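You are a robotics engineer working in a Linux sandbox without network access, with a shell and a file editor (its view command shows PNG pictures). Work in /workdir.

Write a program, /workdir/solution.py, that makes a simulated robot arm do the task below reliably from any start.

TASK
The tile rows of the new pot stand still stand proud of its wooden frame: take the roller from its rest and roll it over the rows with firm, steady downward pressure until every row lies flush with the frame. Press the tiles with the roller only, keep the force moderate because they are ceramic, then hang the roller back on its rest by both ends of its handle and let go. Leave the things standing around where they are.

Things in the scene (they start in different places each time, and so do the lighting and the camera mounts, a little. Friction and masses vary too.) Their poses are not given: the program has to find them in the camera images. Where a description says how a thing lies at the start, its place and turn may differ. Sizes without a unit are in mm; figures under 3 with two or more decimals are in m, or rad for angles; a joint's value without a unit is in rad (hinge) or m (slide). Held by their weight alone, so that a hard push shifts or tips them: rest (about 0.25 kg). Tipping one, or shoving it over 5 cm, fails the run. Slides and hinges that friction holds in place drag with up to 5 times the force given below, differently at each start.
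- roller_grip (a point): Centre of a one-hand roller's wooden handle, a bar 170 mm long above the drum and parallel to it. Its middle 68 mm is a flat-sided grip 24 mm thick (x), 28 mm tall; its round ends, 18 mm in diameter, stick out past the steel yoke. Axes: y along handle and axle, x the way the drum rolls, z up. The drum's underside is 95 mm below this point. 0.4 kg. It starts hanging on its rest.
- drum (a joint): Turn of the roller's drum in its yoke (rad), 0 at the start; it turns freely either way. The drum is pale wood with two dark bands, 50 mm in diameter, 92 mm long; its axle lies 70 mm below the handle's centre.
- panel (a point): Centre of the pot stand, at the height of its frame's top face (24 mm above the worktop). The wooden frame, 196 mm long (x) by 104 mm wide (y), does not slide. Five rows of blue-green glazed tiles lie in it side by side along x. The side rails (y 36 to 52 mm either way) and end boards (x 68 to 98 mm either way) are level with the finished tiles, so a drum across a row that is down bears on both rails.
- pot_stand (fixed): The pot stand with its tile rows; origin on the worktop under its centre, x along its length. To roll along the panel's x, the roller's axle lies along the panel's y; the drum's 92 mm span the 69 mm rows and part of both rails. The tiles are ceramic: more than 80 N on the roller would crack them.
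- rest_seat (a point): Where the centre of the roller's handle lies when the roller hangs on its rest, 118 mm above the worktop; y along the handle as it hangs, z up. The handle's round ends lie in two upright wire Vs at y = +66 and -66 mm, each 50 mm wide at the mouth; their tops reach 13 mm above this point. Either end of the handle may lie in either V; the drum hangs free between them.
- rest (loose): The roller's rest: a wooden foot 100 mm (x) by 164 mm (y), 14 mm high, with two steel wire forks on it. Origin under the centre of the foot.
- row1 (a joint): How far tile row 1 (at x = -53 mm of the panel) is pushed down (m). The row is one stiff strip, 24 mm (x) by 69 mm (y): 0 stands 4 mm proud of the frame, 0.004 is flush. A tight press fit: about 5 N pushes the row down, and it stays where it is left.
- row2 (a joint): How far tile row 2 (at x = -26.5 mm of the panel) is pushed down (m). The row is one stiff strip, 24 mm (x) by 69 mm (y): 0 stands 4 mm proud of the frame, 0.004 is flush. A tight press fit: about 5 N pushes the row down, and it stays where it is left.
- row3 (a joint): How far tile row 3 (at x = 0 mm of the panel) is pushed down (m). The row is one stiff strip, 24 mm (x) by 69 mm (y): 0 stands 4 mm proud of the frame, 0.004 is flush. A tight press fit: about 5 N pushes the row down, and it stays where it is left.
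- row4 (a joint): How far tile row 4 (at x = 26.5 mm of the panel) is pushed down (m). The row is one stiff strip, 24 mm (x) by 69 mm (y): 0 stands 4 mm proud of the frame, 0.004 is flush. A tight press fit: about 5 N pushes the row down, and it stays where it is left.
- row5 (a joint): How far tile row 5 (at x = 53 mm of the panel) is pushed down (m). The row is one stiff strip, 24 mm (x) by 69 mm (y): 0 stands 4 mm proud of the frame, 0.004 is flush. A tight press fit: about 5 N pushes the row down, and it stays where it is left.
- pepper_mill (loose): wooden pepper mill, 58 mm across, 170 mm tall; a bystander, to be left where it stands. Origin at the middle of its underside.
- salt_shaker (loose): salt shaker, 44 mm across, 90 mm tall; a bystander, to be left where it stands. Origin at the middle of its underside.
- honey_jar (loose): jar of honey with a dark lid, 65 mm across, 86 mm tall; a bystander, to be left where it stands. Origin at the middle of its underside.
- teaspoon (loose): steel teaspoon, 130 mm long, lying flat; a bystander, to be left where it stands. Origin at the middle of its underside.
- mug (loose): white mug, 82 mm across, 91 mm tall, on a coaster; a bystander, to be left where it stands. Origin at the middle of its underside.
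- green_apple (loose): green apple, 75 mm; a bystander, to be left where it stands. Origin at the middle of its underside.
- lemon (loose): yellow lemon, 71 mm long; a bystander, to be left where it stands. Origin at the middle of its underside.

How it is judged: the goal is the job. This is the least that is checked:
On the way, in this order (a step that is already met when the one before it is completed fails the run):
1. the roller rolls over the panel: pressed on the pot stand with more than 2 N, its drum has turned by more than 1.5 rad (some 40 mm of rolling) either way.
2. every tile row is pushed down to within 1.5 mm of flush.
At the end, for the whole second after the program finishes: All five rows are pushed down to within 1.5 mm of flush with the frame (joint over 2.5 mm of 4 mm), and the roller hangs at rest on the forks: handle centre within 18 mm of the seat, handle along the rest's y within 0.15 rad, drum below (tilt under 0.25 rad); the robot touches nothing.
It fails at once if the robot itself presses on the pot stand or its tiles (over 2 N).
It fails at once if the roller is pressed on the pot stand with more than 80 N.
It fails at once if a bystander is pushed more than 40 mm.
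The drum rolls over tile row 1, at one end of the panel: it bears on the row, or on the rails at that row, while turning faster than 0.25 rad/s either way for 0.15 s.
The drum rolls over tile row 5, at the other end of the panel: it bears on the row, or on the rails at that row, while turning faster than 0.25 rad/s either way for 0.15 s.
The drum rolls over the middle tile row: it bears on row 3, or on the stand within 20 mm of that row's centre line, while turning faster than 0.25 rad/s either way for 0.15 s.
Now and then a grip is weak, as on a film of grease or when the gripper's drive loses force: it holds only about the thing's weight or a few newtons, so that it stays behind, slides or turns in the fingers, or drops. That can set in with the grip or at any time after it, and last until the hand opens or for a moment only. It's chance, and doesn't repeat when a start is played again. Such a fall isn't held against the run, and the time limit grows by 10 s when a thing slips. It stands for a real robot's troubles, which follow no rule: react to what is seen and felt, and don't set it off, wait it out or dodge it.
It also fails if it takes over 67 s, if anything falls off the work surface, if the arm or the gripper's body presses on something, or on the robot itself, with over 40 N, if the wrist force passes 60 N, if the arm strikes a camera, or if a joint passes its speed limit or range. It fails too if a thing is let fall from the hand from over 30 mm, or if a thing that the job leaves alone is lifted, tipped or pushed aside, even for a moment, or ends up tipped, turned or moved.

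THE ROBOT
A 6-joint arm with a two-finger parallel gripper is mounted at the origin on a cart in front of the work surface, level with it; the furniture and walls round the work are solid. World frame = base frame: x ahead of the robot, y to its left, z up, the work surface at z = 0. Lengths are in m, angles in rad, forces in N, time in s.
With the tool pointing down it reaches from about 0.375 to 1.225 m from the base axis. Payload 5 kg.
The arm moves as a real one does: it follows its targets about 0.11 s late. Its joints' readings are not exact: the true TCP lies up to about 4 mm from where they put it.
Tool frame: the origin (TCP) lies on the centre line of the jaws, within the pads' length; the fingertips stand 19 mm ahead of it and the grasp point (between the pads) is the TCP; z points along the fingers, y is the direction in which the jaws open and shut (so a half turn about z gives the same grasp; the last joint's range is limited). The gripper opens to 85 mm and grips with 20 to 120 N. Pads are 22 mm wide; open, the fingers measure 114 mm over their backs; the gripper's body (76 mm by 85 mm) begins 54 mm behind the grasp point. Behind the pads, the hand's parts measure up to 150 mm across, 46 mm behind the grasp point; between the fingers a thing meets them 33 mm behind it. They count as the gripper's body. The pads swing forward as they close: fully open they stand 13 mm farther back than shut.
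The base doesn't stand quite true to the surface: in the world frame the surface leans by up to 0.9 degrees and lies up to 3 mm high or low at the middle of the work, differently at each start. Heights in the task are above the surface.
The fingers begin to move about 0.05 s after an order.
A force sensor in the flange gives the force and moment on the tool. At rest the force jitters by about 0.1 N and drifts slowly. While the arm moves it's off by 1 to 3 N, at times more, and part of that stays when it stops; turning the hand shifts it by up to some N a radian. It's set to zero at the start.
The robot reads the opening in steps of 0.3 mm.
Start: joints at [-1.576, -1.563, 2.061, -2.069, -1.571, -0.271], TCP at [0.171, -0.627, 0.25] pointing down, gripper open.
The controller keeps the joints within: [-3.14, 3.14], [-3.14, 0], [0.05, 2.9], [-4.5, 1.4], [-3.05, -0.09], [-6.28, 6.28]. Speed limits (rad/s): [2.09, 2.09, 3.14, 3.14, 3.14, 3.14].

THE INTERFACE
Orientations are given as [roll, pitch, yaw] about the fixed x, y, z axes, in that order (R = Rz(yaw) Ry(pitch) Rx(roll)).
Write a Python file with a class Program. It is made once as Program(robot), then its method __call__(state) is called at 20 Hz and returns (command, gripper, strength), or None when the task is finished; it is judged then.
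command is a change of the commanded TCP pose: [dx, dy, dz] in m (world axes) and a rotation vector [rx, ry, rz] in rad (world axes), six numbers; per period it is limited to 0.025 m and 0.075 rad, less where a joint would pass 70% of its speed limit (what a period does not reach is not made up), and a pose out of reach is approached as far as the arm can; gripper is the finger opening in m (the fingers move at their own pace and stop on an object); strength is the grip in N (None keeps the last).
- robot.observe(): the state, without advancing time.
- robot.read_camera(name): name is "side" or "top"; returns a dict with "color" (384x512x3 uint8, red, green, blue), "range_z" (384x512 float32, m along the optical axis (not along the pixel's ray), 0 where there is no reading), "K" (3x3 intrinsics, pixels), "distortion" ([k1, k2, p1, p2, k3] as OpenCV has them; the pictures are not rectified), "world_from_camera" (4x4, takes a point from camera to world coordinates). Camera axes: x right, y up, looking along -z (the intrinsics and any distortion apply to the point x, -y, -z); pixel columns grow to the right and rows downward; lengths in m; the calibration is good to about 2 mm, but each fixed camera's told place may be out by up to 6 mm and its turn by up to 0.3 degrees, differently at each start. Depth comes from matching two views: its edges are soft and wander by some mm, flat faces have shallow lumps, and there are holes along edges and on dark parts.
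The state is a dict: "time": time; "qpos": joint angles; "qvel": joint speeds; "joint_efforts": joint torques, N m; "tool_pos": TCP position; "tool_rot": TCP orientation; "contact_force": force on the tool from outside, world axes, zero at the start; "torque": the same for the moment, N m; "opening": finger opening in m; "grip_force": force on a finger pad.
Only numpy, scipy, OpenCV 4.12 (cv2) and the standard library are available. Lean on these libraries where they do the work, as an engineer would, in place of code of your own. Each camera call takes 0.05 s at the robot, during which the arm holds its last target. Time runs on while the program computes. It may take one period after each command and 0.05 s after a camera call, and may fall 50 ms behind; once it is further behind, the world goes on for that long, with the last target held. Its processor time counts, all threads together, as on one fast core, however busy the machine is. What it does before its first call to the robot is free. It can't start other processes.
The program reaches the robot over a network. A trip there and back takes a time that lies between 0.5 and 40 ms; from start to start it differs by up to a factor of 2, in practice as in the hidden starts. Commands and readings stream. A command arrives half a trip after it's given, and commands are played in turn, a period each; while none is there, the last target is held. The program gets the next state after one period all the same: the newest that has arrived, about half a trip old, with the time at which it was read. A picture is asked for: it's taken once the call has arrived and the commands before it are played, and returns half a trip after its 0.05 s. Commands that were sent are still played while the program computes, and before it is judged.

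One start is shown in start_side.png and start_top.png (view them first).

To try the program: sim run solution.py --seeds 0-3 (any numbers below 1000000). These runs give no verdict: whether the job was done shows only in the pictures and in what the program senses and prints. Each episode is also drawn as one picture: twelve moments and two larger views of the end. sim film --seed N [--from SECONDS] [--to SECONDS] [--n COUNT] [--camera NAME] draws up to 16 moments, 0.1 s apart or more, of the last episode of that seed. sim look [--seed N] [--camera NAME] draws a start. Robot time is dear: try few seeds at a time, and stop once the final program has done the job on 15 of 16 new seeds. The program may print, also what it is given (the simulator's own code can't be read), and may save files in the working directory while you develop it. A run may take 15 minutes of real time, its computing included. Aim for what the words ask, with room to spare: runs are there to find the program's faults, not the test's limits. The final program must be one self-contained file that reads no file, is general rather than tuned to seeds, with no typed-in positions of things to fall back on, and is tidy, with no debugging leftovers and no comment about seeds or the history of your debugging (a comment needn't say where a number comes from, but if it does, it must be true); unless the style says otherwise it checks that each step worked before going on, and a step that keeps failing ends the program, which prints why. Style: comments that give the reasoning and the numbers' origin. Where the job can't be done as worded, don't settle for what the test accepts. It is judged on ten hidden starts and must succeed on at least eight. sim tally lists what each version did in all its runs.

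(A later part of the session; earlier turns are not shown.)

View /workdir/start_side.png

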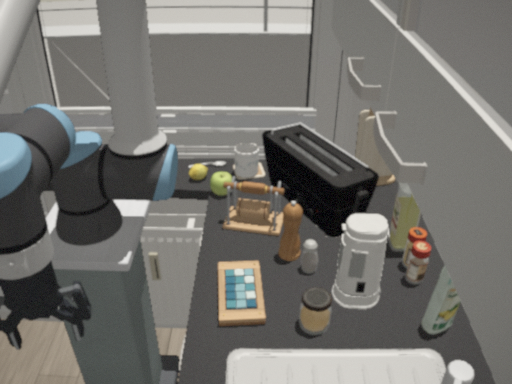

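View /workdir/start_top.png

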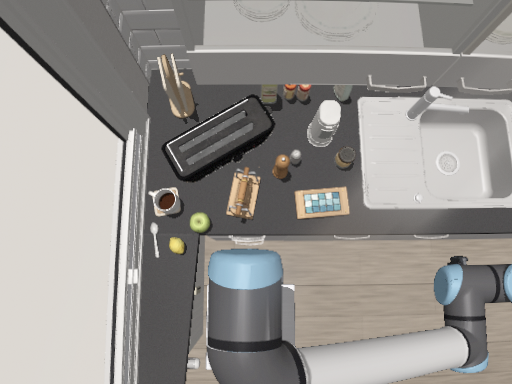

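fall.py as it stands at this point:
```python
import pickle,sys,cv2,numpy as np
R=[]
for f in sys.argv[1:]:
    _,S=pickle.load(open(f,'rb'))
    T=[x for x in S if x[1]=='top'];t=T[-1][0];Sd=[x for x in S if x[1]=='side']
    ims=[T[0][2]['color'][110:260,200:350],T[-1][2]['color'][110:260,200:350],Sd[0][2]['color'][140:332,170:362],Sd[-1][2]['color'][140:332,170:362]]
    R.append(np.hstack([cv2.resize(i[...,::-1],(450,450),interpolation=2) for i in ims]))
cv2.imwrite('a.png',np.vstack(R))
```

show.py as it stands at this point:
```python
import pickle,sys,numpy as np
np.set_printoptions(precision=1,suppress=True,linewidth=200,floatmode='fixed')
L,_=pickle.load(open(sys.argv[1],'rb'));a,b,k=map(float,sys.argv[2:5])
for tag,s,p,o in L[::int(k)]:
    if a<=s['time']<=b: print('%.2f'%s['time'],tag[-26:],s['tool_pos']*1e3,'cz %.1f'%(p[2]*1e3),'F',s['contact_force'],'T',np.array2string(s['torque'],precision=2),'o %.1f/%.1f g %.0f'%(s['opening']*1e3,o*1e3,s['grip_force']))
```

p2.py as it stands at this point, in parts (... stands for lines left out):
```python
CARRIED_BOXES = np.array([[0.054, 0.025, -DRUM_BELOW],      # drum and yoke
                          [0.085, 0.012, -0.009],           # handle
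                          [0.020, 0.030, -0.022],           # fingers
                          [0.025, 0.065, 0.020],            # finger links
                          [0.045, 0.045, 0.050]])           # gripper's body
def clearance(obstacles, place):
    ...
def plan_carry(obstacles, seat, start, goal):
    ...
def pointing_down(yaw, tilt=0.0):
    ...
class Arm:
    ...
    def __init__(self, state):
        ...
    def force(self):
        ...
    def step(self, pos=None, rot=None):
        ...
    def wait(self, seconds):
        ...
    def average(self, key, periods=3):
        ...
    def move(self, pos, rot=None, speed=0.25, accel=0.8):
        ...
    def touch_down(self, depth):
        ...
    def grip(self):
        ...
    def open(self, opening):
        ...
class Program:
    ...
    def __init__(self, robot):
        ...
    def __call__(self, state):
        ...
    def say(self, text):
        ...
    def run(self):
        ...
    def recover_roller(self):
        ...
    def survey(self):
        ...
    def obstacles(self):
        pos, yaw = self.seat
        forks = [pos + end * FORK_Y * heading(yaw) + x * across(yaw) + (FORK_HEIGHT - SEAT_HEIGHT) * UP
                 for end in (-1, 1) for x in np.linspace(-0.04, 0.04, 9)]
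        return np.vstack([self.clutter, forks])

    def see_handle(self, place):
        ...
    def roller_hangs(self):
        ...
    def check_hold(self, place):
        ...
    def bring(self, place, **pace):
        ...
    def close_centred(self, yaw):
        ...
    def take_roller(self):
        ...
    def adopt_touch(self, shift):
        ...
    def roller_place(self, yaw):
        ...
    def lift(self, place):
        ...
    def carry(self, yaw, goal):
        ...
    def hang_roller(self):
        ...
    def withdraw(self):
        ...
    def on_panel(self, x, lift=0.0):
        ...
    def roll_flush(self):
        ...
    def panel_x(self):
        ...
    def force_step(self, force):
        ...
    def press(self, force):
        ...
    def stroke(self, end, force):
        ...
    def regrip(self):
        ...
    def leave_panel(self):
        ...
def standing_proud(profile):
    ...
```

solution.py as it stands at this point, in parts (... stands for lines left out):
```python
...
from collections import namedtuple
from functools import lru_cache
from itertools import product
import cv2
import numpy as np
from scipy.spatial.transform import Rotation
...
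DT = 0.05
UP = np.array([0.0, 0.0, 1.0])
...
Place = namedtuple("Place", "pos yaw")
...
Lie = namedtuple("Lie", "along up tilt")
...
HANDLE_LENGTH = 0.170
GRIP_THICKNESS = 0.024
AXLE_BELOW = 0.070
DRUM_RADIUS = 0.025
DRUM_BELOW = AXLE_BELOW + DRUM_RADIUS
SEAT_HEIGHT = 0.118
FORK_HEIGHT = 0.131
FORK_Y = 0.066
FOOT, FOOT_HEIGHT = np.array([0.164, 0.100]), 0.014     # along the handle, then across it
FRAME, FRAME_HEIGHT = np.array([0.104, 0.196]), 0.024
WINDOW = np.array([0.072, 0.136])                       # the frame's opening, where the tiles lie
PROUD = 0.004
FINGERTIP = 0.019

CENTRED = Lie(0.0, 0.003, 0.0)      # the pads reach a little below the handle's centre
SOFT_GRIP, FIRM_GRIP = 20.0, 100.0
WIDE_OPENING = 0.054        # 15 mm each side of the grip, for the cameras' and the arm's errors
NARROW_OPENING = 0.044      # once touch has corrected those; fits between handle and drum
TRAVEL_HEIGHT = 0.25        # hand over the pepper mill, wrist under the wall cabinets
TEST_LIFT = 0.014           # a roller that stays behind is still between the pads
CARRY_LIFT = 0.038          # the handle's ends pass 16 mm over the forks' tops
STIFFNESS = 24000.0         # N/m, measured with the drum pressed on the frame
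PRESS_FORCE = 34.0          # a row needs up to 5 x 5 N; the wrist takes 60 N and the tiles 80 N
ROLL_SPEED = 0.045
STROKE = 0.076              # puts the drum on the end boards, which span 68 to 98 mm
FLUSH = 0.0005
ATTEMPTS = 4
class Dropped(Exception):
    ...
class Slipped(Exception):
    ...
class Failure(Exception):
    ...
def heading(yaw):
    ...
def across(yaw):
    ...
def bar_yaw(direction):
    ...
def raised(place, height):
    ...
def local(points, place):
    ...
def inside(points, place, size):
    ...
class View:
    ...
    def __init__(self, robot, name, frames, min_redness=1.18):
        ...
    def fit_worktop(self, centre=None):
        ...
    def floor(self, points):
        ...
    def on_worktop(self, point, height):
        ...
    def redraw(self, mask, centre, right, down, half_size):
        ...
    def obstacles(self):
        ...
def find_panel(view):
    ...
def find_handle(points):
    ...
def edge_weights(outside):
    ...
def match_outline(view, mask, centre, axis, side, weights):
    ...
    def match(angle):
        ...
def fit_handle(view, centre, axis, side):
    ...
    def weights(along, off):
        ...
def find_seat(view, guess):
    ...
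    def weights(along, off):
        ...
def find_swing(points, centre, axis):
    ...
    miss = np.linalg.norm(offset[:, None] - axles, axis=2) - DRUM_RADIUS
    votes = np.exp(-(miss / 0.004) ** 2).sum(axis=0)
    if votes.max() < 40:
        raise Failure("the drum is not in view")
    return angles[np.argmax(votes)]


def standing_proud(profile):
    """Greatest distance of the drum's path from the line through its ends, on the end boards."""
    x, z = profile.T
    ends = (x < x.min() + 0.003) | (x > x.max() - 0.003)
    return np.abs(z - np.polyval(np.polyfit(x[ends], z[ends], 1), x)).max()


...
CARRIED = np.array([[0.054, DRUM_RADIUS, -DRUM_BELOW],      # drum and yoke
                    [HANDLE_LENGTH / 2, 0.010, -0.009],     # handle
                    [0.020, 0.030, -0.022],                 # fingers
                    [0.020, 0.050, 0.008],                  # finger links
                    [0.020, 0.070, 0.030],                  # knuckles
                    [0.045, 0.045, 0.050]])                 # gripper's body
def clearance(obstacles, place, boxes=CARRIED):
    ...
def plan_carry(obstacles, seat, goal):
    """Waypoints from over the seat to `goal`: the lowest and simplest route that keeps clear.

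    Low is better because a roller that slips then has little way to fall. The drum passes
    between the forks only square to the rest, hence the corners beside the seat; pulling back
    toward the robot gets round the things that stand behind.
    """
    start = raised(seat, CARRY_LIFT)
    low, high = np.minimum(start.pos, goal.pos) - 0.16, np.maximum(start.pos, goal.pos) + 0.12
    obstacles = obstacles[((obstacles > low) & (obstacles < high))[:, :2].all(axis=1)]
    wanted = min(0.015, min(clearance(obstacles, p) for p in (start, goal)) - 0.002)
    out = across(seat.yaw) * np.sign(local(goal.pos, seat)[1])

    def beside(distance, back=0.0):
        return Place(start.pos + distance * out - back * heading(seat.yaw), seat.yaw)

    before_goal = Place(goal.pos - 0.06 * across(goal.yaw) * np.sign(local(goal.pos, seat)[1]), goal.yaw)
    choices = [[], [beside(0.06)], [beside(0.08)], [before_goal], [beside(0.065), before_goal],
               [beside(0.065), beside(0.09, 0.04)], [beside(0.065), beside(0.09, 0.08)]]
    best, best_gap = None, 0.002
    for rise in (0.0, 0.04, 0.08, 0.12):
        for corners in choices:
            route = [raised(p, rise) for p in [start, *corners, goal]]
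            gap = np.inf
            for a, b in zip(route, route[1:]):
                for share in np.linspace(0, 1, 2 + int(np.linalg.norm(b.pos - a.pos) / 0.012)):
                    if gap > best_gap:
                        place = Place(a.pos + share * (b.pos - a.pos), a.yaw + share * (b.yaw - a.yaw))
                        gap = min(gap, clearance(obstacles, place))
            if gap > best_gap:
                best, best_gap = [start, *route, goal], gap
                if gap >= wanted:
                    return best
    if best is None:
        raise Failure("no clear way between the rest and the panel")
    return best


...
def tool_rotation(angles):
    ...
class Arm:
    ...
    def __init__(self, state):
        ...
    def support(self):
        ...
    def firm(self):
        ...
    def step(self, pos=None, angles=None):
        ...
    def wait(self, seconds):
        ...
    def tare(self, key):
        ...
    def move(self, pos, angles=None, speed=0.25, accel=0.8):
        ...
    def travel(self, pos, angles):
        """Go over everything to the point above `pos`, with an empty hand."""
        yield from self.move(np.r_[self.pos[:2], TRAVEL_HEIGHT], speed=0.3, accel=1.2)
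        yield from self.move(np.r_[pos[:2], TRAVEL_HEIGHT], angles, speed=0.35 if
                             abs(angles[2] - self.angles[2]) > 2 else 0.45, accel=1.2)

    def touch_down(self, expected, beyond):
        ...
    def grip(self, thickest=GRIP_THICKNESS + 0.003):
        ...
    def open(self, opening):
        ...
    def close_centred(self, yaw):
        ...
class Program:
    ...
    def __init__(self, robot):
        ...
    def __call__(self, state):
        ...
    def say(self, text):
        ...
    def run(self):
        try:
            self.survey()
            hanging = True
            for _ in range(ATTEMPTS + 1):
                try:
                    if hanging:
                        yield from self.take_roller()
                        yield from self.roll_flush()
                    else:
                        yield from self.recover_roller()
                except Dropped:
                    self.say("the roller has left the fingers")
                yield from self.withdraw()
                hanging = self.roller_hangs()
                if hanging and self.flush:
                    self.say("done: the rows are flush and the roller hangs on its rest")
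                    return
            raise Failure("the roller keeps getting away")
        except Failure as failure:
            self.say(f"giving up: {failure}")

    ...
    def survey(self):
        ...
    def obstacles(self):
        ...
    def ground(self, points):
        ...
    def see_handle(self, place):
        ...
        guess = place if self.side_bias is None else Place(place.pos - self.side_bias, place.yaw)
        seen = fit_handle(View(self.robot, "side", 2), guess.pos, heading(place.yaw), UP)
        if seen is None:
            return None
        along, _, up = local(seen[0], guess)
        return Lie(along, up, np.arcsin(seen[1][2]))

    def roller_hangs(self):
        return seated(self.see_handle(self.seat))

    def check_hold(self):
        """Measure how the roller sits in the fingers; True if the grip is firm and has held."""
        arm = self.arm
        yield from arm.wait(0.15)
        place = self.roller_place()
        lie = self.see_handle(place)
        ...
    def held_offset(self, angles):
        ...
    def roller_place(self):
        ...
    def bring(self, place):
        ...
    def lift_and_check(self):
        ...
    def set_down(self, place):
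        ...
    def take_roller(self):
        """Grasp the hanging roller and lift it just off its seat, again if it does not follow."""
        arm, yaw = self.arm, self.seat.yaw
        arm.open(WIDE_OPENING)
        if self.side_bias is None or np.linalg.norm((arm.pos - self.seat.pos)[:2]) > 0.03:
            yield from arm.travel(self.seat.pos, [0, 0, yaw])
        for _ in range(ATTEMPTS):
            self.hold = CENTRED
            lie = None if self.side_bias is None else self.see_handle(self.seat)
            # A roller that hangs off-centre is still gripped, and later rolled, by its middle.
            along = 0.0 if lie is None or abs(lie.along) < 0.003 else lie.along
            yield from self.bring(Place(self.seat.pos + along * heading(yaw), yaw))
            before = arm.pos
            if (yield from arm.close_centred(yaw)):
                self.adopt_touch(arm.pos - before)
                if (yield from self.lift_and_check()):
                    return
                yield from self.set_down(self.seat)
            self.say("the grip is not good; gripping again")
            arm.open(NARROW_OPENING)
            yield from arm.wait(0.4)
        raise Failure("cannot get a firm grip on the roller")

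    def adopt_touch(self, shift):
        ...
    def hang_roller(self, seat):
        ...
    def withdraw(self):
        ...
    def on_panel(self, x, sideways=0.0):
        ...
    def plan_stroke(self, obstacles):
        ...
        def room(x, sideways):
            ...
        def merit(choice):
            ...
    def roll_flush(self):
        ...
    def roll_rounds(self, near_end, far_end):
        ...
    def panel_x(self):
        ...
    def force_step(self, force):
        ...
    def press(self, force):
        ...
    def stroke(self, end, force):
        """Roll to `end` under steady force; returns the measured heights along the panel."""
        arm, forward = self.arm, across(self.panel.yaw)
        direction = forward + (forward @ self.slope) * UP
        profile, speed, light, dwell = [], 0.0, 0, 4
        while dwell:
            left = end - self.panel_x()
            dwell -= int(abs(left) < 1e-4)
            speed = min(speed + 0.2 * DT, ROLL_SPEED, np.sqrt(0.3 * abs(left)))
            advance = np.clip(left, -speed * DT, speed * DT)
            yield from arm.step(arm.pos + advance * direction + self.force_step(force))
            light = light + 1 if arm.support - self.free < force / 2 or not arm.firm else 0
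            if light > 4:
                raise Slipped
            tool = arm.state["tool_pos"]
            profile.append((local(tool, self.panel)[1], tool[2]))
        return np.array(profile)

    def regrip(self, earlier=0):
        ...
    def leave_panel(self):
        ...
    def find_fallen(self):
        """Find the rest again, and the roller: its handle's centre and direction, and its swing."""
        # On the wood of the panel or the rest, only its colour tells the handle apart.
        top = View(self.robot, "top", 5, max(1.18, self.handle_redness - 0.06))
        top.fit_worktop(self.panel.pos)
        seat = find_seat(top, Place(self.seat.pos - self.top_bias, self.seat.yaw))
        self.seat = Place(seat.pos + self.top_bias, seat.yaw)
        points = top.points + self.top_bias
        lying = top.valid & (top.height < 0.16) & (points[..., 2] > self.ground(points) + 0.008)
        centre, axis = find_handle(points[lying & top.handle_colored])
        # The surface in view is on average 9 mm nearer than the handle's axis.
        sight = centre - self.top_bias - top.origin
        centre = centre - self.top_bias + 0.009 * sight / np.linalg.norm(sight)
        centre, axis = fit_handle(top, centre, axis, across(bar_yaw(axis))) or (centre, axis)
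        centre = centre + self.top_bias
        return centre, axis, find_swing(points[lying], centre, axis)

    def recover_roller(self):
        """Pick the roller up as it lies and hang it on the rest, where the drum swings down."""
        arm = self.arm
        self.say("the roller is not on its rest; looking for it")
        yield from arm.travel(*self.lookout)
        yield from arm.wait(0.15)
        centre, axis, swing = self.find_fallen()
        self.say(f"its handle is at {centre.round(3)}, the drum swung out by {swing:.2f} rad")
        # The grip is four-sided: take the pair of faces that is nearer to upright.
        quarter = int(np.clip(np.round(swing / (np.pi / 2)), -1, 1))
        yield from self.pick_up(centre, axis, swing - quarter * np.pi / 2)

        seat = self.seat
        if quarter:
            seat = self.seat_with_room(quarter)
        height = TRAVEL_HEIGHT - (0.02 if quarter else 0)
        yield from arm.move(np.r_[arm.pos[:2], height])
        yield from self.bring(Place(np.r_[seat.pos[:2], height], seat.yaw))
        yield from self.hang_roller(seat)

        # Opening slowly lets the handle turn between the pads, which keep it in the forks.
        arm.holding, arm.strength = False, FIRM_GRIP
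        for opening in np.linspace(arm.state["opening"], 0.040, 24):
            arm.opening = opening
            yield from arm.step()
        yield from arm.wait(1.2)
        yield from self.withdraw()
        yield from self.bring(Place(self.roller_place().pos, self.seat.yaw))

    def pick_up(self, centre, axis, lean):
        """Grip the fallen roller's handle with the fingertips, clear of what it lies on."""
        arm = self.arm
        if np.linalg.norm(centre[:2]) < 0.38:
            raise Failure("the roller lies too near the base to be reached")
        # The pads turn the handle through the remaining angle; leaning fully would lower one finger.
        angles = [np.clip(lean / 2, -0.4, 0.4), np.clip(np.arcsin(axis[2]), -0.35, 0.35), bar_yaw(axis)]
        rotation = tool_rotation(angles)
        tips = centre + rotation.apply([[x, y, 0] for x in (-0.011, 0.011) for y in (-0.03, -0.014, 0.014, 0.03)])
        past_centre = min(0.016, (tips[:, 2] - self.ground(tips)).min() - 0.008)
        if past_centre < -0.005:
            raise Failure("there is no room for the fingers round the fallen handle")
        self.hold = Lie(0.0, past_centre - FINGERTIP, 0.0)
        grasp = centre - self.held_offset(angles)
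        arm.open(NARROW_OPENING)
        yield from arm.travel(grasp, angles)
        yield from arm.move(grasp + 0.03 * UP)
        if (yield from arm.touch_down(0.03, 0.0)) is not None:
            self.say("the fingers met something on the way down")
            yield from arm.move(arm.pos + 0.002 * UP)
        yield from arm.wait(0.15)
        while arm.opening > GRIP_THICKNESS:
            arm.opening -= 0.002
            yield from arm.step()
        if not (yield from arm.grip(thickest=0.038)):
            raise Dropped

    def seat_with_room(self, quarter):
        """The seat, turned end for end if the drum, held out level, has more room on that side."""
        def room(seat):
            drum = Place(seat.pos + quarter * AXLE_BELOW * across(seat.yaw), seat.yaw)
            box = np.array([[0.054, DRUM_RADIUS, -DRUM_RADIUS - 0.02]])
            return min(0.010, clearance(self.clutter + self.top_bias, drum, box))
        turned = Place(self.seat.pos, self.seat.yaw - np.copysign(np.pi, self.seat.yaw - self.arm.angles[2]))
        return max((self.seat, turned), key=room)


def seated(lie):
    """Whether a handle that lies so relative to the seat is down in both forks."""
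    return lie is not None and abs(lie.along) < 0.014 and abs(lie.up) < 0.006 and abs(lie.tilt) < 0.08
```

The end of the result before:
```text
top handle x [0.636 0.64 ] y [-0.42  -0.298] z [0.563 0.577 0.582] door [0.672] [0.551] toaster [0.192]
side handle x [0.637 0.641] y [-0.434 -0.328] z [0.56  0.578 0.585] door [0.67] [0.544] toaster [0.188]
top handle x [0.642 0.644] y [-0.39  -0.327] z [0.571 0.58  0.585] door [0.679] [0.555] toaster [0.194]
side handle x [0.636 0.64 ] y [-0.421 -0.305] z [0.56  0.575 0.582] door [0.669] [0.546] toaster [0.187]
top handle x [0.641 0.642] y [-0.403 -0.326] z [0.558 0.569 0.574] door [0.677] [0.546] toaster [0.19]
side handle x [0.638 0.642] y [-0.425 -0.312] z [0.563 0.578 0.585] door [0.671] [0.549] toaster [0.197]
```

```bash
cd /workdir; python3 - <<'E'
s=open('solution.py').read()
def rep(a,b):
    global s
    assert s.count(a)==1,a
    s=s.replace(a,b)
rep("WIDE_OPENING = 0.054        # 15 mm each side","WIDE_OPENING = 0.062        # 19 mm each side")
rep("# hand over the pepper mill, wrist under the wall cabinets","# the fingertips pass 60 mm over the pepper mill")
rep('''            hanging = True
            for _ in range(ATTEMPTS + 1):
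                try:
                    if hanging:
                        yield from self.take_roller()
                        yield from self.roll_flush()
                    else:
                        yield from self.recover_roller()
''','''            fallen = None
            for _ in range(ATTEMPTS + 1):
                try:
                    if fallen is None:
                        yield from self.take_roller()
                        yield from self.roll_flush()
                    else:
                        yield from self.recover_roller(*fallen)
''')
rep('''                hanging = self.roller_hangs()
                if hanging and self.flush:
''','''                fallen = None if seated(self.see_handle(self.seat)) else (yield from self.find_fallen())
                if fallen is None and self.flush:
''')
rep('''    def roller_hangs(self):
        return seated(self.see_handle(self.seat))

''','')
rep('''        """Find the rest again, and the roller: its handle's centre and direction, and its swing."""
''','''        """Clear the top camera's view and find the rest and the roller again.

        Returns the handle's centre and direction and the drum's swing, or None if the roller
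        hangs on the rest after all.
        """
        self.say("the roller is not seen on its rest; looking from above")
        yield from self.arm.travel(*self.lookout)
''')
rep('''        return centre, axis, find_swing(points[lying], centre, axis)

    def recover_roller(self):''','''        swing = find_swing(points[lying], centre, axis)
        if np.linalg.norm(centre - self.seat.pos) < 0.014 and abs(axis[2]) < 0.08 and abs(swing) < 0.2:
            return None
        self.say(f"its handle is at {centre.round(3)}, the drum swung out by {swing:.2f} rad")
        return centre, axis, swing

    def recover_roller(self, centre, axis, swing):''')
rep('''        self.say("the roller is not on its rest; looking for it")
        yield from arm.travel(*self.lookout)
        yield from arm.wait(0.15)
        centre, axis, swing = self.find_fallen()
        self.say(f"its handle is at {centre.round(3)}, the drum swung out by {swing:.2f} rad")
''','')
rep('''        seat = self.seat
        if quarter:
            seat = self.seat_with_room(quarter)
        height = TRAVEL_HEIGHT - (0.02 if quarter else 0)
        yield from arm.move(np.r_[arm.pos[:2], height])
        yield from self.bring(Place(np.r_[seat.pos[:2], height], seat.yaw))
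''','''        # Cross with the drum's underside 40 mm over the pepper mill.
        seat = self.seat_with_room(quarter) if quarter else self.seat
        height = 0.21 + (DRUM_RADIUS if quarter else DRUM_BELOW)
        yield from arm.move(arm.pos + (height - self.roller_place().pos[2]) * UP)
        yield from self.bring(Place(np.r_[seat.pos[:2], height], seat.yaw))
''')
rep('''        yield from arm.wait(1.2)
        yield from self.withdraw()
        yield from self.bring(Place(self.roller_place().pos, self.seat.yaw))
''','''        yield from arm.wait(1.0)
''')
rep('''        yield from self.move(np.r_[pos[:2], TRAVEL_HEIGHT], angles, speed=0.35 if
                             abs(angles[2] - self.angles[2]) > 2 else 0.45, accel=1.2)
''','''        yield from self.move(np.r_[pos[:2], TRAVEL_HEIGHT], angles, speed=0.35, accel=1.2)
        yield from self.wait(0.25)
        # Motion that the controller cuts short near the base is not made up: start from the truth.
        if np.linalg.norm(self.state["tool_pos"] - self.pos) > 0.003:
            self.pos = np.array(self.state["tool_pos"], float)
            yield from self.move(np.r_[pos[:2], TRAVEL_HEIGHT])
''')
rep('''        arm.open(WIDE_OPENING)
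        if self.side_bias is None or np.linalg.norm((arm.pos - self.seat.pos)[:2]) > 0.03:
            yield from arm.travel(self.seat.pos, [0, 0, yaw])
''','''        if np.linalg.norm((arm.pos - self.seat.pos)[:2]) > 0.03 or abs(arm.angles[2] - yaw) > 0.1:
            yield from arm.travel(self.seat.pos, [0, 0, yaw])
''')
rep('''            if (yield from arm.close_centred(yaw)):
                self.adopt_touch(arm.pos - before)
''','''            gripped = yield from arm.close_centred(yaw)
            self.adopt_touch(arm.pos - before)
            if gripped:
''')
rep('''            light = light + 1 if arm.support - self.free < force / 2 or not arm.firm else 0
            if light > 4:''','''            light = light + 1 if arm.support - self.free < force / 2 else 0
            if light > 4 or not arm.firm:''')
rep('''

def seated(lie):
    """Whether a handle that lies so relative to the seat is down in both forks."""
    return lie is not None and abs(lie.along) < 0.014 and abs(lie.up) < 0.006 and abs(lie.tilt) < 0.08
''','')
rep('''def standing_proud(''','''def seated(lie):
    """Whether a handle that lies so relative to the seat is down in both forks."""
    return lie is not None and abs(lie.along) < 0.014 and abs(lie.up) < 0.006 and abs(lie.tilt) < 0.08


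def standing_proud(''')
rep('''        tips = centre + rotation.apply([[x, y, 0] for x in (-0.011, 0.011) for y in (-0.03, -0.014, 0.014, 0.03)])''','''        corners = list(product((-0.011, 0.011), (-0.03, -0.014, 0.014, 0.03), (0,)))
        tips = centre + tool_rotation(angles).apply(corners)''')
rep("        rotation = tool_rotation(angles)\n","")
rep('''        turned = Place(self.seat.pos, self.seat.yaw - np.copysign(np.pi, self.seat.yaw - self.arm.angles[2]))
        return max((self.seat, turned), key=room)''','''        pos, yaw = self.seat
        return max((self.seat, Place(pos, yaw + np.copysign(np.pi, self.arm.angles[2] - yaw))), key=room)''')
rep('''    before_goal = Place(goal.pos - 0.06 * across(goal.yaw) * np.sign(local(goal.pos, seat)[1]), goal.yaw)''','''    before_goal = Place(goal.pos - 0.06 * toward * across(goal.yaw), goal.yaw)''')
rep('''    out = across(seat.yaw) * np.sign(local(goal.pos, seat)[1])''','''    toward = np.sign(local(goal.pos, seat)[1])''')
rep('''        return Place(start.pos + distance * out - back * heading(seat.yaw), seat.yaw)''','''        return Place(start.pos + distance * toward * across(seat.yaw) - back * heading(seat.yaw), seat.yaw)''')
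open('solution.py','w').write(s)
E
cat > inject2.py <<'E'

_W = Program
class Program(_W):
    n = 0; over = False
    def __call__(s, st):
        out = super().__call__(st)
        if out is None: return out
        if 'stroke' in s.L[-1][0]: s.n += 1
        if s.n > 22 and not s.over:
            if out[1] > 0.03: s.over = True; print('END', st['time'])
            else: return out[0], 0.0245, 20
        return out
E
cat solution.py wrap.py inject2.py > devA.py; (cat solution.py wrap.py; echo "FRAC=0.9; BACK=True"; cat inject.py) > devB.py
(sim run devA.py --seeds 15 > A.txt &  sim run devB.py --seeds 1 > B.txt; wait); cat A.txt B.txt
```

```text
seed 15: ran (33.47 s, 0.4 s of it while the program computed)
  peaks (forces smoothed over 0.04 s; joint_speed as a share of its limit): {'wrist_N': 34.68, 'joint_speed': 0.32}
  printed:
      0.0 s: roller at [ 0.447 -0.106  0.112], panel at [ 0.504 -0.288  0.016]
     15.0 s: the roller slides in the fingers
     15.0 s: gripping again on the panel
    END 14.9833
     17.4 s: the roller slides in the fingers
     17.4 s: gripping again on the panel
     24.9 s: rolled with 34 N; the highest row stands 0.1 mm proud
     31.9 s: done: the rows are flush and the roller hangs on its rest
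    data/r18122210.pkl
seed 15 drawn, picture: /workdir/pics/film_34_15.png
1 run
seed 1: ran (34.12 s, 0.78 s of it while the program computed)
  peaks (forces smoothed over 0.04 s; joint_speed as a share of its limit): {'wrist_N': 34.36, 'joint_speed': 0.3}
  printed:
      0.0 s: roller at [ 0.552 -0.206  0.115], panel at [0.431 0.044 0.023]
         lie 7.7 [ 0.003 -0.004 -0.015]
         lie 8.3 [ 0.    -0.001 -0.015]
         lie 11.9 [-0.005  0.    -0.   ]
     16.4 s: the roller slides in the fingers
     16.4 s: gripping again on the panel
     25.3 s: rolled with 34 N; the highest row stands 0.1 mm proud
         lie 25.7 [ 0.     0.    -0.015]
    INJECT 27.5583
     28.1 s: the roller has left the fingers
         lie 28.6 None
     28.6 s: the roller is not seen on its rest; looking from above
     32.0 s: giving up: the drum is not in view
    data/r18094695.pkl
seed 1 drawn, picture: /workdir/pics/film_35_1.png
1 run
```

```bash
cd /workdir; python3 fall.py data/r18094695.pkl; python3 show.py data/r18122210.pkl 14.8 18.8 1 | cut -c1-140; python3 show.py data/r18094695.pkl 16.1 17.8 1| cut -c1-140
```

View /workdir/a.png

```text
14.83 l_flush/roll_rounds/stroke [ 507.6 -254.3  108.5] cz 106.7 F [-7.0  0.5 27.0] T [ 0.10  1.00 -0.00] o 22.8/0.0 g 102
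14.88 l_flush/roll_rounds/stroke [ 507.5 -256.6  108.4] cz 106.6 F [-7.9 -0.3 27.7] T [0.10 1.01 0.01] o 22.8/0.0 g 102
14.93 l_flush/roll_rounds/stroke [ 507.3 -258.8  108.4] cz 106.5 F [-7.2 -0.1 27.7] T [0.08 1.00 0.01] o 22.8/0.0 g 102
14.98 sh/roll_rounds/regrip/wait [ 507.0 -260.9  108.1] cz 106.5 F [-2.5 -0.8  0.6] T [-0.03 -0.13  0.05] o 24.2/32.0 g 0
15.03 sh/roll_rounds/regrip/wait [ 506.1 -262.3  107.1] cz 106.5 F [-3.7 -0.4 -0.2] T [ 0.02 -0.04  0.05] o 24.5/32.0 g 0
15.08 sh/roll_rounds/regrip/wait [ 505.8 -263.8  106.7] cz 106.5 F [-2.7 -1.0  0.6] T [-0.05 -0.07  0.04] o 28.0/32.0 g 0
15.13 l_rounds/regrip/bring/move [ 505.7 -264.7  106.6] cz 107.2 F [-3.0 -0.2  0.3] T [-0.03 -0.08  0.04] o 31.8/32.0 g 0
15.18 l_rounds/regrip/bring/move [ 505.6 -265.0  106.6] cz 107.8 F [-3.5  0.1  0.1] T [-0.01 -0.09  0.05] o 32.1/32.0 g 0
15.23 sh/roll_rounds/regrip/wait [ 505.6 -265.1  106.7] cz 107.8 F [-3.8  0.0  0.1] T [ 0.00 -0.08  0.04] o 32.1/32.0 g 0
15.28 sh/roll_rounds/regrip/wait [ 505.5 -265.2  107.1] cz 107.8 F [-3.5 -0.3  0.3] T [ 0.01 -0.08  0.05] o 32.1/32.0 g 0
15.33 ll_rounds/regrip/grip/wait [ 505.6 -265.2  107.5] cz 107.8 F [-3.6 -0.5  0.3] T [-0.01 -0.09  0.06] o 32.1/0.0 g 0
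15.38 ll_rounds/regrip/grip/wait [ 505.6 -265.3  107.7] cz 107.8 F [-3.8 -0.1  0.1] T [-0.00 -0.09  0.04] o 32.1/0.0 g 0
15.43 ll_rounds/regrip/grip/wait [ 505.6 -265.3  107.8] cz 107.8 F [-3.7 -0.9  0.5] T [-0.03 -0.07  0.05] o 28.6/0.0 g 0
15.48 ll_rounds/regrip/grip/wait [ 505.7 -265.3  107.9] cz 107.8 F [-6.3  1.6  7.4] T [0.83 0.57 0.05] o 23.1/0.0 g 97
15.53 ll_rounds/regrip/grip/wait [ 505.7 -265.4  108.0] cz 107.8 F [-4.5  0.2  4.6] T [0.27 0.02 0.01] o 22.8/0.0 g 97
15.58 ll_rounds/regrip/grip/wait [ 505.7 -265.4  108.0] cz 107.8 F [-4.5 -0.2  4.0] T [0.23 0.02 0.01] o 22.8/0.0 g 97
15.63 ll_rounds/regrip/grip/wait [ 505.7 -265.4  108.0] cz 107.8 F [-4.1  0.4  3.9] T [0.23 0.01 0.00] o 22.8/0.0 g 97
15.68 ll_flush/roll_rounds/press [ 505.8 -265.3  108.0] cz 107.6 F [-3.0  2.2  4.3] T [ 1.05 -0.26  0.03] o 22.8/0.0 g 98
15.73 ll_flush/roll_rounds/press [ 505.7 -265.2  108.0] cz 107.4 F [-2.8  2.8  3.8] T [ 1.20 -0.36  0.03] o 22.8/0.0 g 98
15.78 ll_flush/roll_rounds/press [ 505.8 -265.2  107.9] cz 107.2 F [-3.1  3.2  3.9] T [ 1.19 -0.34  0.04] o 23.1/0.0 g 76
15.83 ll_flush/roll_rounds/press [ 505.7 -265.1  107.8] cz 107.0 F [-2.9  4.0  5.1] T [ 1.35 -0.31  0.02] o 23.4/0.0 g 61
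15.88 ll_flush/roll_rounds/press [ 505.8 -265.1  107.6] cz 106.7 F [-2.9  3.8  5.5] T [ 1.45 -0.29  0.04] o 23.4/0.0 g 59
15.93 ll_flush/roll_rounds/press [ 505.8 -265.1  107.4] cz 106.5 F [-3.4  3.4  5.8] T [ 1.44 -0.28  0.04] o 23.4/0.0 g 58
15.98 ll_flush/roll_rounds/press [ 505.8 -265.1  107.2] cz 106.3 F [-3.2  3.3  5.5] T [ 1.43 -0.25  0.03] o 23.4/0.0 g 58
16.03 ll_flush/roll_rounds/press [ 505.8 -265.1  107.0] cz 106.1 F [-3.3  3.4  5.8] T [ 1.43 -0.24  0.03] o 23.4/0.0 g 58
16.08 ll_flush/roll_rounds/press [ 505.8 -265.1  106.8] cz 105.9 F [-3.6  4.2  5.5] T [ 1.41 -0.24  0.04] o 23.4/0.0 g 58
16.13 ll_flush/roll_rounds/press [ 505.8 -265.1  106.5] cz 105.7 F [-3.7  3.7  5.6] T [ 1.41 -0.23  0.03] o 23.4/0.0 g 58
16.18 ll_flush/roll_rounds/press [ 505.8 -265.1  106.3] cz 105.5 F [-3.3  3.8  5.6] T [ 1.41 -0.23  0.03] o 23.4/0.0 g 58
16.23 ll_flush/roll_rounds/press [ 505.8 -265.1  106.1] cz 105.3 F [-3.2  4.1  5.3] T [ 1.40 -0.22  0.03] o 23.4/0.0 g 58
16.28 ll_flush/roll_rounds/press [ 505.8 -265.1  105.9] cz 105.0 F [-3.7  3.7  5.3] T [ 1.39 -0.21  0.03] o 23.4/0.0 g 58
16.33 ll_flush/roll_rounds/press [ 505.8 -265.1  105.7] cz 104.8 F [-3.3  3.9  5.7] T [ 1.38 -0.21  0.02] o 23.4/0.0 g 58
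16.38 ll_flush/roll_rounds/press [ 505.7 -265.1  105.5] cz 104.6 F [-3.4  3.5  5.8] T [ 1.38 -0.21  0.03] o 23.4/0.0 g 58
16.43 ll_flush/roll_rounds/press [ 505.7 -265.1  105.3] cz 104.4 F [-3.7  3.6  5.3] T [ 1.37 -0.21  0.03] o 23.4/0.0 g 58
16.48 ll_flush/roll_rounds/press [ 505.8 -265.1  105.1] cz 104.2 F [-3.8  3.4  5.6] T [ 1.36 -0.21  0.03] o 23.4/0.0 g 58
16.53 ll_flush/roll_rounds/press [ 505.8 -265.1  104.9] cz 104.0 F [-3.7  3.1  5.7] T [ 1.35 -0.21  0.03] o 23.4/0.0 g 58
16.58 ll_flush/roll_rounds/press [ 505.8 -265.1  104.6] cz 103.8 F [-3.9  3.4  6.0] T [ 1.35 -0.20  0.03] o 23.4/0.0 g 58
16.63 ll_flush/roll_rounds/press [ 505.8 -265.1  104.4] cz 103.6 F [-3.8  3.6  5.8] T [ 1.34 -0.20  0.03] o 23.4/0.0 g 58
16.68 ll_flush/roll_rounds/press [ 505.7 -265.1  104.2] cz 103.4 F [-3.8  3.2  6.1] T [ 1.34 -0.21  0.03] o 23.4/0.0 g 58
16.73 ll_flush/roll_rounds/press [ 505.7 -265.1  104.0] cz 103.2 F [-3.5  3.3  5.8] T [ 1.34 -0.20  0.02] o 23.4/0.0 g 58
16.78 ll_flush/roll_rounds/press [ 505.7 -265.1  103.8] cz 103.0 F [-3.8  3.3  6.0] T [ 1.32 -0.19  0.02] o 23.4/0.0 g 58
16.83 ll_flush/roll_rounds/press [ 505.7 -265.1  103.6] cz 102.7 F [-3.4  3.2  6.5] T [ 1.33 -0.19  0.02] o 23.4/0.0 g 58
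16.88 ll_flush/roll_rounds/press [ 505.8 -265.1  103.4] cz 102.5 F [-3.4  2.9  5.3] T [ 1.33 -0.20  0.02] o 23.4/0.0 g 58
16.93 ll_flush/roll_rounds/press [ 505.7 -265.1  103.2] cz 102.3 F [-3.5  2.8  6.0] T [ 1.32 -0.19  0.02] o 23.4/0.0 g 58
16.98 ll_flush/roll_rounds/press [ 505.7 -265.1  103.0] cz 102.1 F [-3.3  2.7  6.1] T [ 1.31 -0.19  0.02] o 23.4/0.0 g 58
17.03 ll_flush/roll_rounds/press [ 505.7 -265.1  102.8] cz 101.9 F [-3.3  2.9  5.9] T [ 1.31 -0.19  0.03] o 23.4/0.0 g 58
17.08 ll_flush/roll_rounds/press [ 505.7 -265.1  102.6] cz 101.7 F [-3.5  3.1  5.9] T [ 1.31 -0.19  0.02] o 23.4/0.0 g 58
17.13 ll_flush/roll_rounds/press [ 505.7 -265.1  102.3] cz 101.5 F [-3.4  3.0  5.6] T [ 1.29 -0.19  0.02] o 23.4/0.0 g 58
17.18 ll_flush/roll_rounds/press [ 505.8 -265.2  102.2] cz 101.3 F [-3.4  3.2  5.4] T [ 1.28 -0.18  0.02] o 23.4/0.0 g 58
17.23 ll_flush/roll_rounds/press [ 505.7 -265.1  101.9] cz 101.1 F [-3.7  2.6  5.6] T [ 1.29 -0.17  0.03] o 23.4/0.0 g 58
17.28 ll_flush/roll_rounds/press [ 505.8 -265.1  101.7] cz 100.9 F [-3.7  3.3  5.3] T [ 1.27 -0.18  0.03] o 23.4/0.0 g 58
17.33 ll_flush/roll_rounds/press [ 505.7 -265.1  101.5] cz 100.6 F [-3.7  2.8  5.6] T [ 1.27 -0.17  0.03] o 23.4/0.0 g 58
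17.38 sh/roll_rounds/regrip/wait [ 505.8 -265.2  101.3] cz 100.6 F [-3.7  2.7  5.6] T [ 1.26 -0.17  0.02] o 23.4/34.0 g 58
17.43 sh/roll_rounds/regrip/wait [ 505.8 -265.2  101.1] cz 100.6 F [-4.8  3.6  9.8] T [1.54 0.10 0.02] o 23.4/34.0 g 58
17.48 sh/roll_rounds/regrip/wait [ 505.7 -265.2  101.0] cz 100.6 F [-4.3 -1.3  0.3] T [ 0.01 -0.09  0.03] o 26.9/34.0 g 0
17.53 l_rounds/regrip/bring/move [ 505.6 -265.2  100.8] cz 101.3 F [-3.6 -0.8  0.6] T [ 0.03 -0.10  0.03] o 33.2/34.0 g 0
17.58 l_rounds/regrip/bring/move [ 505.6 -265.2  100.7] cz 103.1 F [-3.4 -1.1  0.5] T [ 0.03 -0.11  0.04] o 34.0/34.0 g 0
17.63 l_rounds/regrip/bring/move [ 505.6 -265.2  100.8] cz 105.4 F [-3.8 -0.7  0.7] T [ 0.03 -0.10  0.03] o 34.0/34.0 g 0
17.68 l_rounds/regrip/bring/move [ 505.5 -265.2  101.5] cz 107.2 F [-3.9 -0.6  0.1] T [ 0.02 -0.09  0.04] o 34.0/34.0 g 0
17.73 l_rounds/regrip/bring/move [ 505.5 -265.2  102.8] cz 107.8 F [-3.9 -0.5 -0.2] T [ 0.03 -0.08  0.03] o 34.0/34.0 g 0
17.78 sh/roll_rounds/regrip/wait [ 505.5 -265.2  104.5] cz 107.8 F [-3.8 -1.1  0.1] T [ 0.02 -0.08  0.03] o 34.0/34.0 g 0
17.83 sh/roll_rounds/regrip/wait [ 505.6 -265.3  106.1] cz 107.8 F [-3.7 -0.8 -0.1] T [ 0.01 -0.08  0.04] o 34.0/34.0 g 0
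17.88 ll_rounds/regrip/grip/wait [ 505.6 -265.3  107.1] cz 107.8 F [-4.5 -0.4  0.4] T [ 0.02 -0.09  0.04] o 34.0/0.0 g 0
17.93 ll_rounds/regrip/grip/wait [ 505.7 -265.3  107.6] cz 107.8 F [-3.8 -0.7 -0.0] T [ 0.02 -0.09  0.03] o 34.0/0.0 g 0
17.98 ll_rounds/regrip/grip/wait [ 505.7 -265.3  107.8] cz 107.8 F [-3.7 -0.2  0.0] T [ 0.02 -0.09  0.04] o 30.5/0.0 g 0
18.03 ll_rounds/regrip/grip/wait [ 505.6 -265.3  107.8] cz 107.8 F [-4.1  8.1 13.0] T [2.08 0.03 0.03] o 23.7/0.0 g 44
18.08 ll_rounds/regrip/grip/wait [ 505.8 -265.4  108.1] cz 107.8 F [-4.1 -0.4  3.4] T [ 0.10 -0.04  0.02] o 22.8/0.0 g 97
18.13 ll_rounds/regrip/grip/wait [ 505.7 -265.4  108.0] cz 107.8 F [-3.8 -0.6  3.5] T [ 0.12 -0.06  0.02] o 22.8/0.0 g 97
18.18 ll_rounds/regrip/grip/wait [ 505.8 -265.4  108.1] cz 107.8 F [-4.1 -0.6  3.1] T [ 0.11 -0.08  0.02] o 22.8/0.0 g 97
18.23 ll_flush/roll_rounds/press [ 505.8 -265.4  108.1] cz 107.6 F [-4.0 -0.2  3.8] T [ 0.11 -0.08  0.01] o 22.8/0.0 g 97
18.28 ll_flush/roll_rounds/press [ 505.7 -265.4  108.0] cz 107.4 F [-4.1 -0.2  3.7] T [ 0.12 -0.06  0.02] o 22.8/0.0 g 97
18.33 ll_flush/roll_rounds/press [ 505.8 -265.4  108.0] cz 107.2 F [-4.4 -0.0  5.3] T [0.25 0.11 0.02] o 22.8/0.0 g 97
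18.38 ll_flush/roll_rounds/press [ 505.8 -265.5  108.0] cz 107.0 F [-6.1  0.5  9.4] T [0.44 0.54 0.02] o 22.8/0.0 g 98
18.43 ll_flush/roll_rounds/press [ 505.9 -265.6  107.9] cz 106.9 F [-7.6  1.8 14.0] T [0.73 1.04 0.03] o 22.8/0.0 g 99
18.48 ll_flush/roll_rounds/press [ 505.9 -265.6  107.9] cz 106.8 F [-9.4  2.6 18.7] T [1.04 1.54 0.04] o 22.8/0.0 g 99
18.53 ll_flush/roll_rounds/press [ 506.0 -265.7  107.8] cz 106.7 F [-10.7   3.5  21.5] T [1.29 1.85 0.02] o 22.8/0.0 g 100
18.58 ll_flush/roll_rounds/press [ 506.0 -265.8  107.8] cz 106.6 F [-12.0   4.0  24.2] T [1.53 2.22 0.02] o 22.8/0.0 g 100
18.63 l_flush/roll_rounds/stroke [ 506.1 -265.8  107.8] cz 106.6 F [-12.0   4.6  25.9] T [1.65 2.19 0.00] o 22.8/0.0 g 100
18.68 l_flush/roll_rounds/stroke [ 506.1 -265.9  107.8] cz 106.5 F [-12.4   5.4  27.7] T [1.81 2.41 0.01] o 23.1/0.0 g 101
18.73 l_flush/roll_rounds/stroke [ 506.1 -266.0  107.8] cz 106.5 F [-13.1   6.5  29.5] T [2.24 2.55 0.00] o 23.1/0.0 g 101
18.78 l_flush/roll_rounds/stroke [ 506.1 -266.4  107.7] cz 106.5 F [-12.9   6.8  29.6] T [ 2.29  2.35 -0.04] o 23.1/0.0 g 101
16.13 ll_flush/roll_rounds/press [452.3 -32.8 110.6] cz 109.3 F [1.4 7.7 6.4] T [-0.82 -0.25  0.16] o 23.4/0.0 g 59
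16.18 ll_flush/roll_rounds/press [452.3 -32.8 110.4] cz 109.1 F [1.8 7.9 6.5] T [-0.81 -0.25  0.16] o 23.4/0.0 g 59
16.23 ll_flush/roll_rounds/press [452.3 -32.8 110.2] cz 108.9 F [1.7 7.7 6.5] T [-0.81 -0.25  0.15] o 23.4/0.0 g 59
16.28 ll_flush/roll_rounds/press [452.3 -32.8 110.0] cz 108.7 F [1.8 7.6 6.3] T [-0.80 -0.24  0.16] o 23.4/0.0 g 59
16.33 ll_flush/roll_rounds/press [452.3 -32.8 109.8] cz 108.5 F [2.0 7.8 6.7] T [-0.80 -0.25  0.15] o 23.4/0.0 g 59
16.38 ll_flush/roll_rounds/press [452.3 -32.8 109.6] cz 108.3 F [2.1 7.6 6.5] T [-0.80 -0.25  0.15] o 23.4/0.0 g 59
16.43 sh/roll_rounds/regrip/wait [452.3 -32.8 109.4] cz 108.3 F [1.9 7.6 6.7] T [-0.80 -0.26  0.15] o 23.4/32.0 g 59
16.48 sh/roll_rounds/regrip/wait [452.3 -32.8 109.2] cz 108.3 F [ 0.8  7.4 10.3] T [-0.77 -0.04  0.16] o 23.4/32.0 g 59
16.53 sh/roll_rounds/regrip/wait [452.3 -32.8 109.0] cz 108.3 F [ 1.1 10.7 -0.0] T [ 0.08 -0.01  0.17] o 25.8/32.0 g 0
16.58 l_rounds/regrip/bring/move [451.9 -32.5 108.5] cz 109.2 F [ 1.1 10.2  0.0] T [0.07 0.03 0.17] o 31.6/32.0 g 0
16.63 l_rounds/regrip/bring/move [451.8 -32.4 108.4] cz 111.4 F [ 1.5 10.3  0.1] T [0.06 0.00 0.17] o 32.1/32.0 g 0
16.68 l_rounds/regrip/bring/move [451.7 -32.4 108.5] cz 113.6 F [ 1.1 10.5  0.2] T [0.21 0.08 0.17] o 32.1/32.0 g 1
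16.73 l_rounds/regrip/bring/move [451.7 -32.4 109.1] cz 114.6 F [ 1.4 10.5 -0.0] T [0.05 0.01 0.17] o 32.1/32.0 g 0
16.78 sh/roll_rounds/regrip/wait [451.6 -32.3 110.6] cz 114.6 F [ 1.0 10.5 -0.8] T [0.12 0.03 0.17] o 32.1/32.0 g 0
16.83 sh/roll_rounds/regrip/wait [451.7 -32.4 112.3] cz 114.6 F [ 1.5 10.6 -1.0] T [0.08 0.03 0.17] o 32.1/32.0 g 0
16.88 ll_rounds/regrip/grip/wait [451.8 -32.4 113.5] cz 114.6 F [ 1.6 10.1 -0.1] T [0.07 0.01 0.17] o 32.1/0.0 g 0
16.93 ll_rounds/regrip/grip/wait [451.8 -32.4 114.2] cz 114.6 F [ 1.7 10.4 -0.2] T [0.07 0.01 0.17] o 32.1/0.0 g 0
16.98 ll_rounds/regrip/grip/wait [451.8 -32.4 114.4] cz 114.6 F [ 1.3 10.8  0.1] T [0.19 0.02 0.17] o 29.6/0.0 g 0
17.03 ll_rounds/regrip/grip/wait [451.9 -32.5 114.6] cz 114.6 F [-3.2 14.5 13.5] T [2.08 1.54 0.15] o 23.1/0.0 g 77
17.08 ll_rounds/regrip/grip/wait [452.0 -32.6 114.8] cz 114.6 F [0.6 9.9 3.3] T [-0.05  0.20  0.16] o 22.8/0.0 g 97
17.13 ll_rounds/regrip/grip/wait [452.0 -32.5 114.8] cz 114.6 F [ 0.6 10.0  3.3] T [-0.06  0.14  0.17] o 22.8/0.0 g 97
17.18 ll_rounds/regrip/grip/wait [452.0 -32.5 114.8] cz 114.6 F [ 0.7 10.1  3.1] T [-0.06  0.13  0.17] o 22.8/0.0 g 97
17.23 ll_flush/roll_rounds/press [452.0 -32.5 114.8] cz 114.3 F [1.1 9.9 3.5] T [-0.05  0.12  0.17] o 22.8/0.0 g 97
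17.28 ll_flush/roll_rounds/press [452.0 -32.5 114.8] cz 114.1 F [ 1.4 10.3  3.3] T [-0.06  0.12  0.17] o 22.8/0.0 g 97
17.33 ll_flush/roll_rounds/press [452.0 -32.5 114.7] cz 113.9 F [-0.1 10.3  4.7] T [-0.00  0.31  0.17] o 22.8/0.0 g 98
17.38 ll_flush/roll_rounds/press [452.0 -32.6 114.7] cz 113.7 F [-1.3 10.2  8.4] T [-0.15  0.76  0.17] o 22.8/0.0 g 98
17.43 ll_flush/roll_rounds/press [452.1 -32.7 114.6] cz 113.5 F [-2.2  9.6 12.3] T [-0.23  0.99  0.16] o 22.8/0.0 g 98
17.48 ll_flush/roll_rounds/press [452.3 -32.8 114.6] cz 113.4 F [-2.6  9.6 15.1] T [-0.29  1.18  0.16] o 22.8/0.0 g 99
17.53 ll_flush/roll_rounds/press [452.4 -32.9 114.6] cz 113.3 F [-2.9  9.2 17.6] T [-0.35  1.33  0.15] o 22.8/0.0 g 99
17.58 ll_flush/roll_rounds/press [452.5 -32.9 114.5] cz 113.2 F [-3.4  9.2 19.9] T [-0.39  1.46  0.15] o 22.8/0.0 g 99
17.63 ll_flush/roll_rounds/press [452.6 -33.0 114.5] cz 113.1 F [-4.1  9.2 21.7] T [-0.43  1.58  0.16] o 22.8/0.0 g 100
17.68 ll_flush/roll_rounds/press [452.7 -33.1 114.5] cz 113.1 F [-4.9  9.0 23.0] T [-0.46  1.67  0.15] o 22.8/0.0 g 100
17.73 ll_flush/roll_rounds/press [452.8 -33.1 114.5] cz 113.0 F [-4.6  9.1 24.6] T [-0.49  1.75  0.15] o 22.8/0.0 g 100
17.78 l_flush/roll_rounds/stroke [452.9 -33.1 114.4] cz 113.0 F [-4.7  9.3 25.6] T [-0.52  1.81  0.14] o 22.8/0.0 g 100
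```

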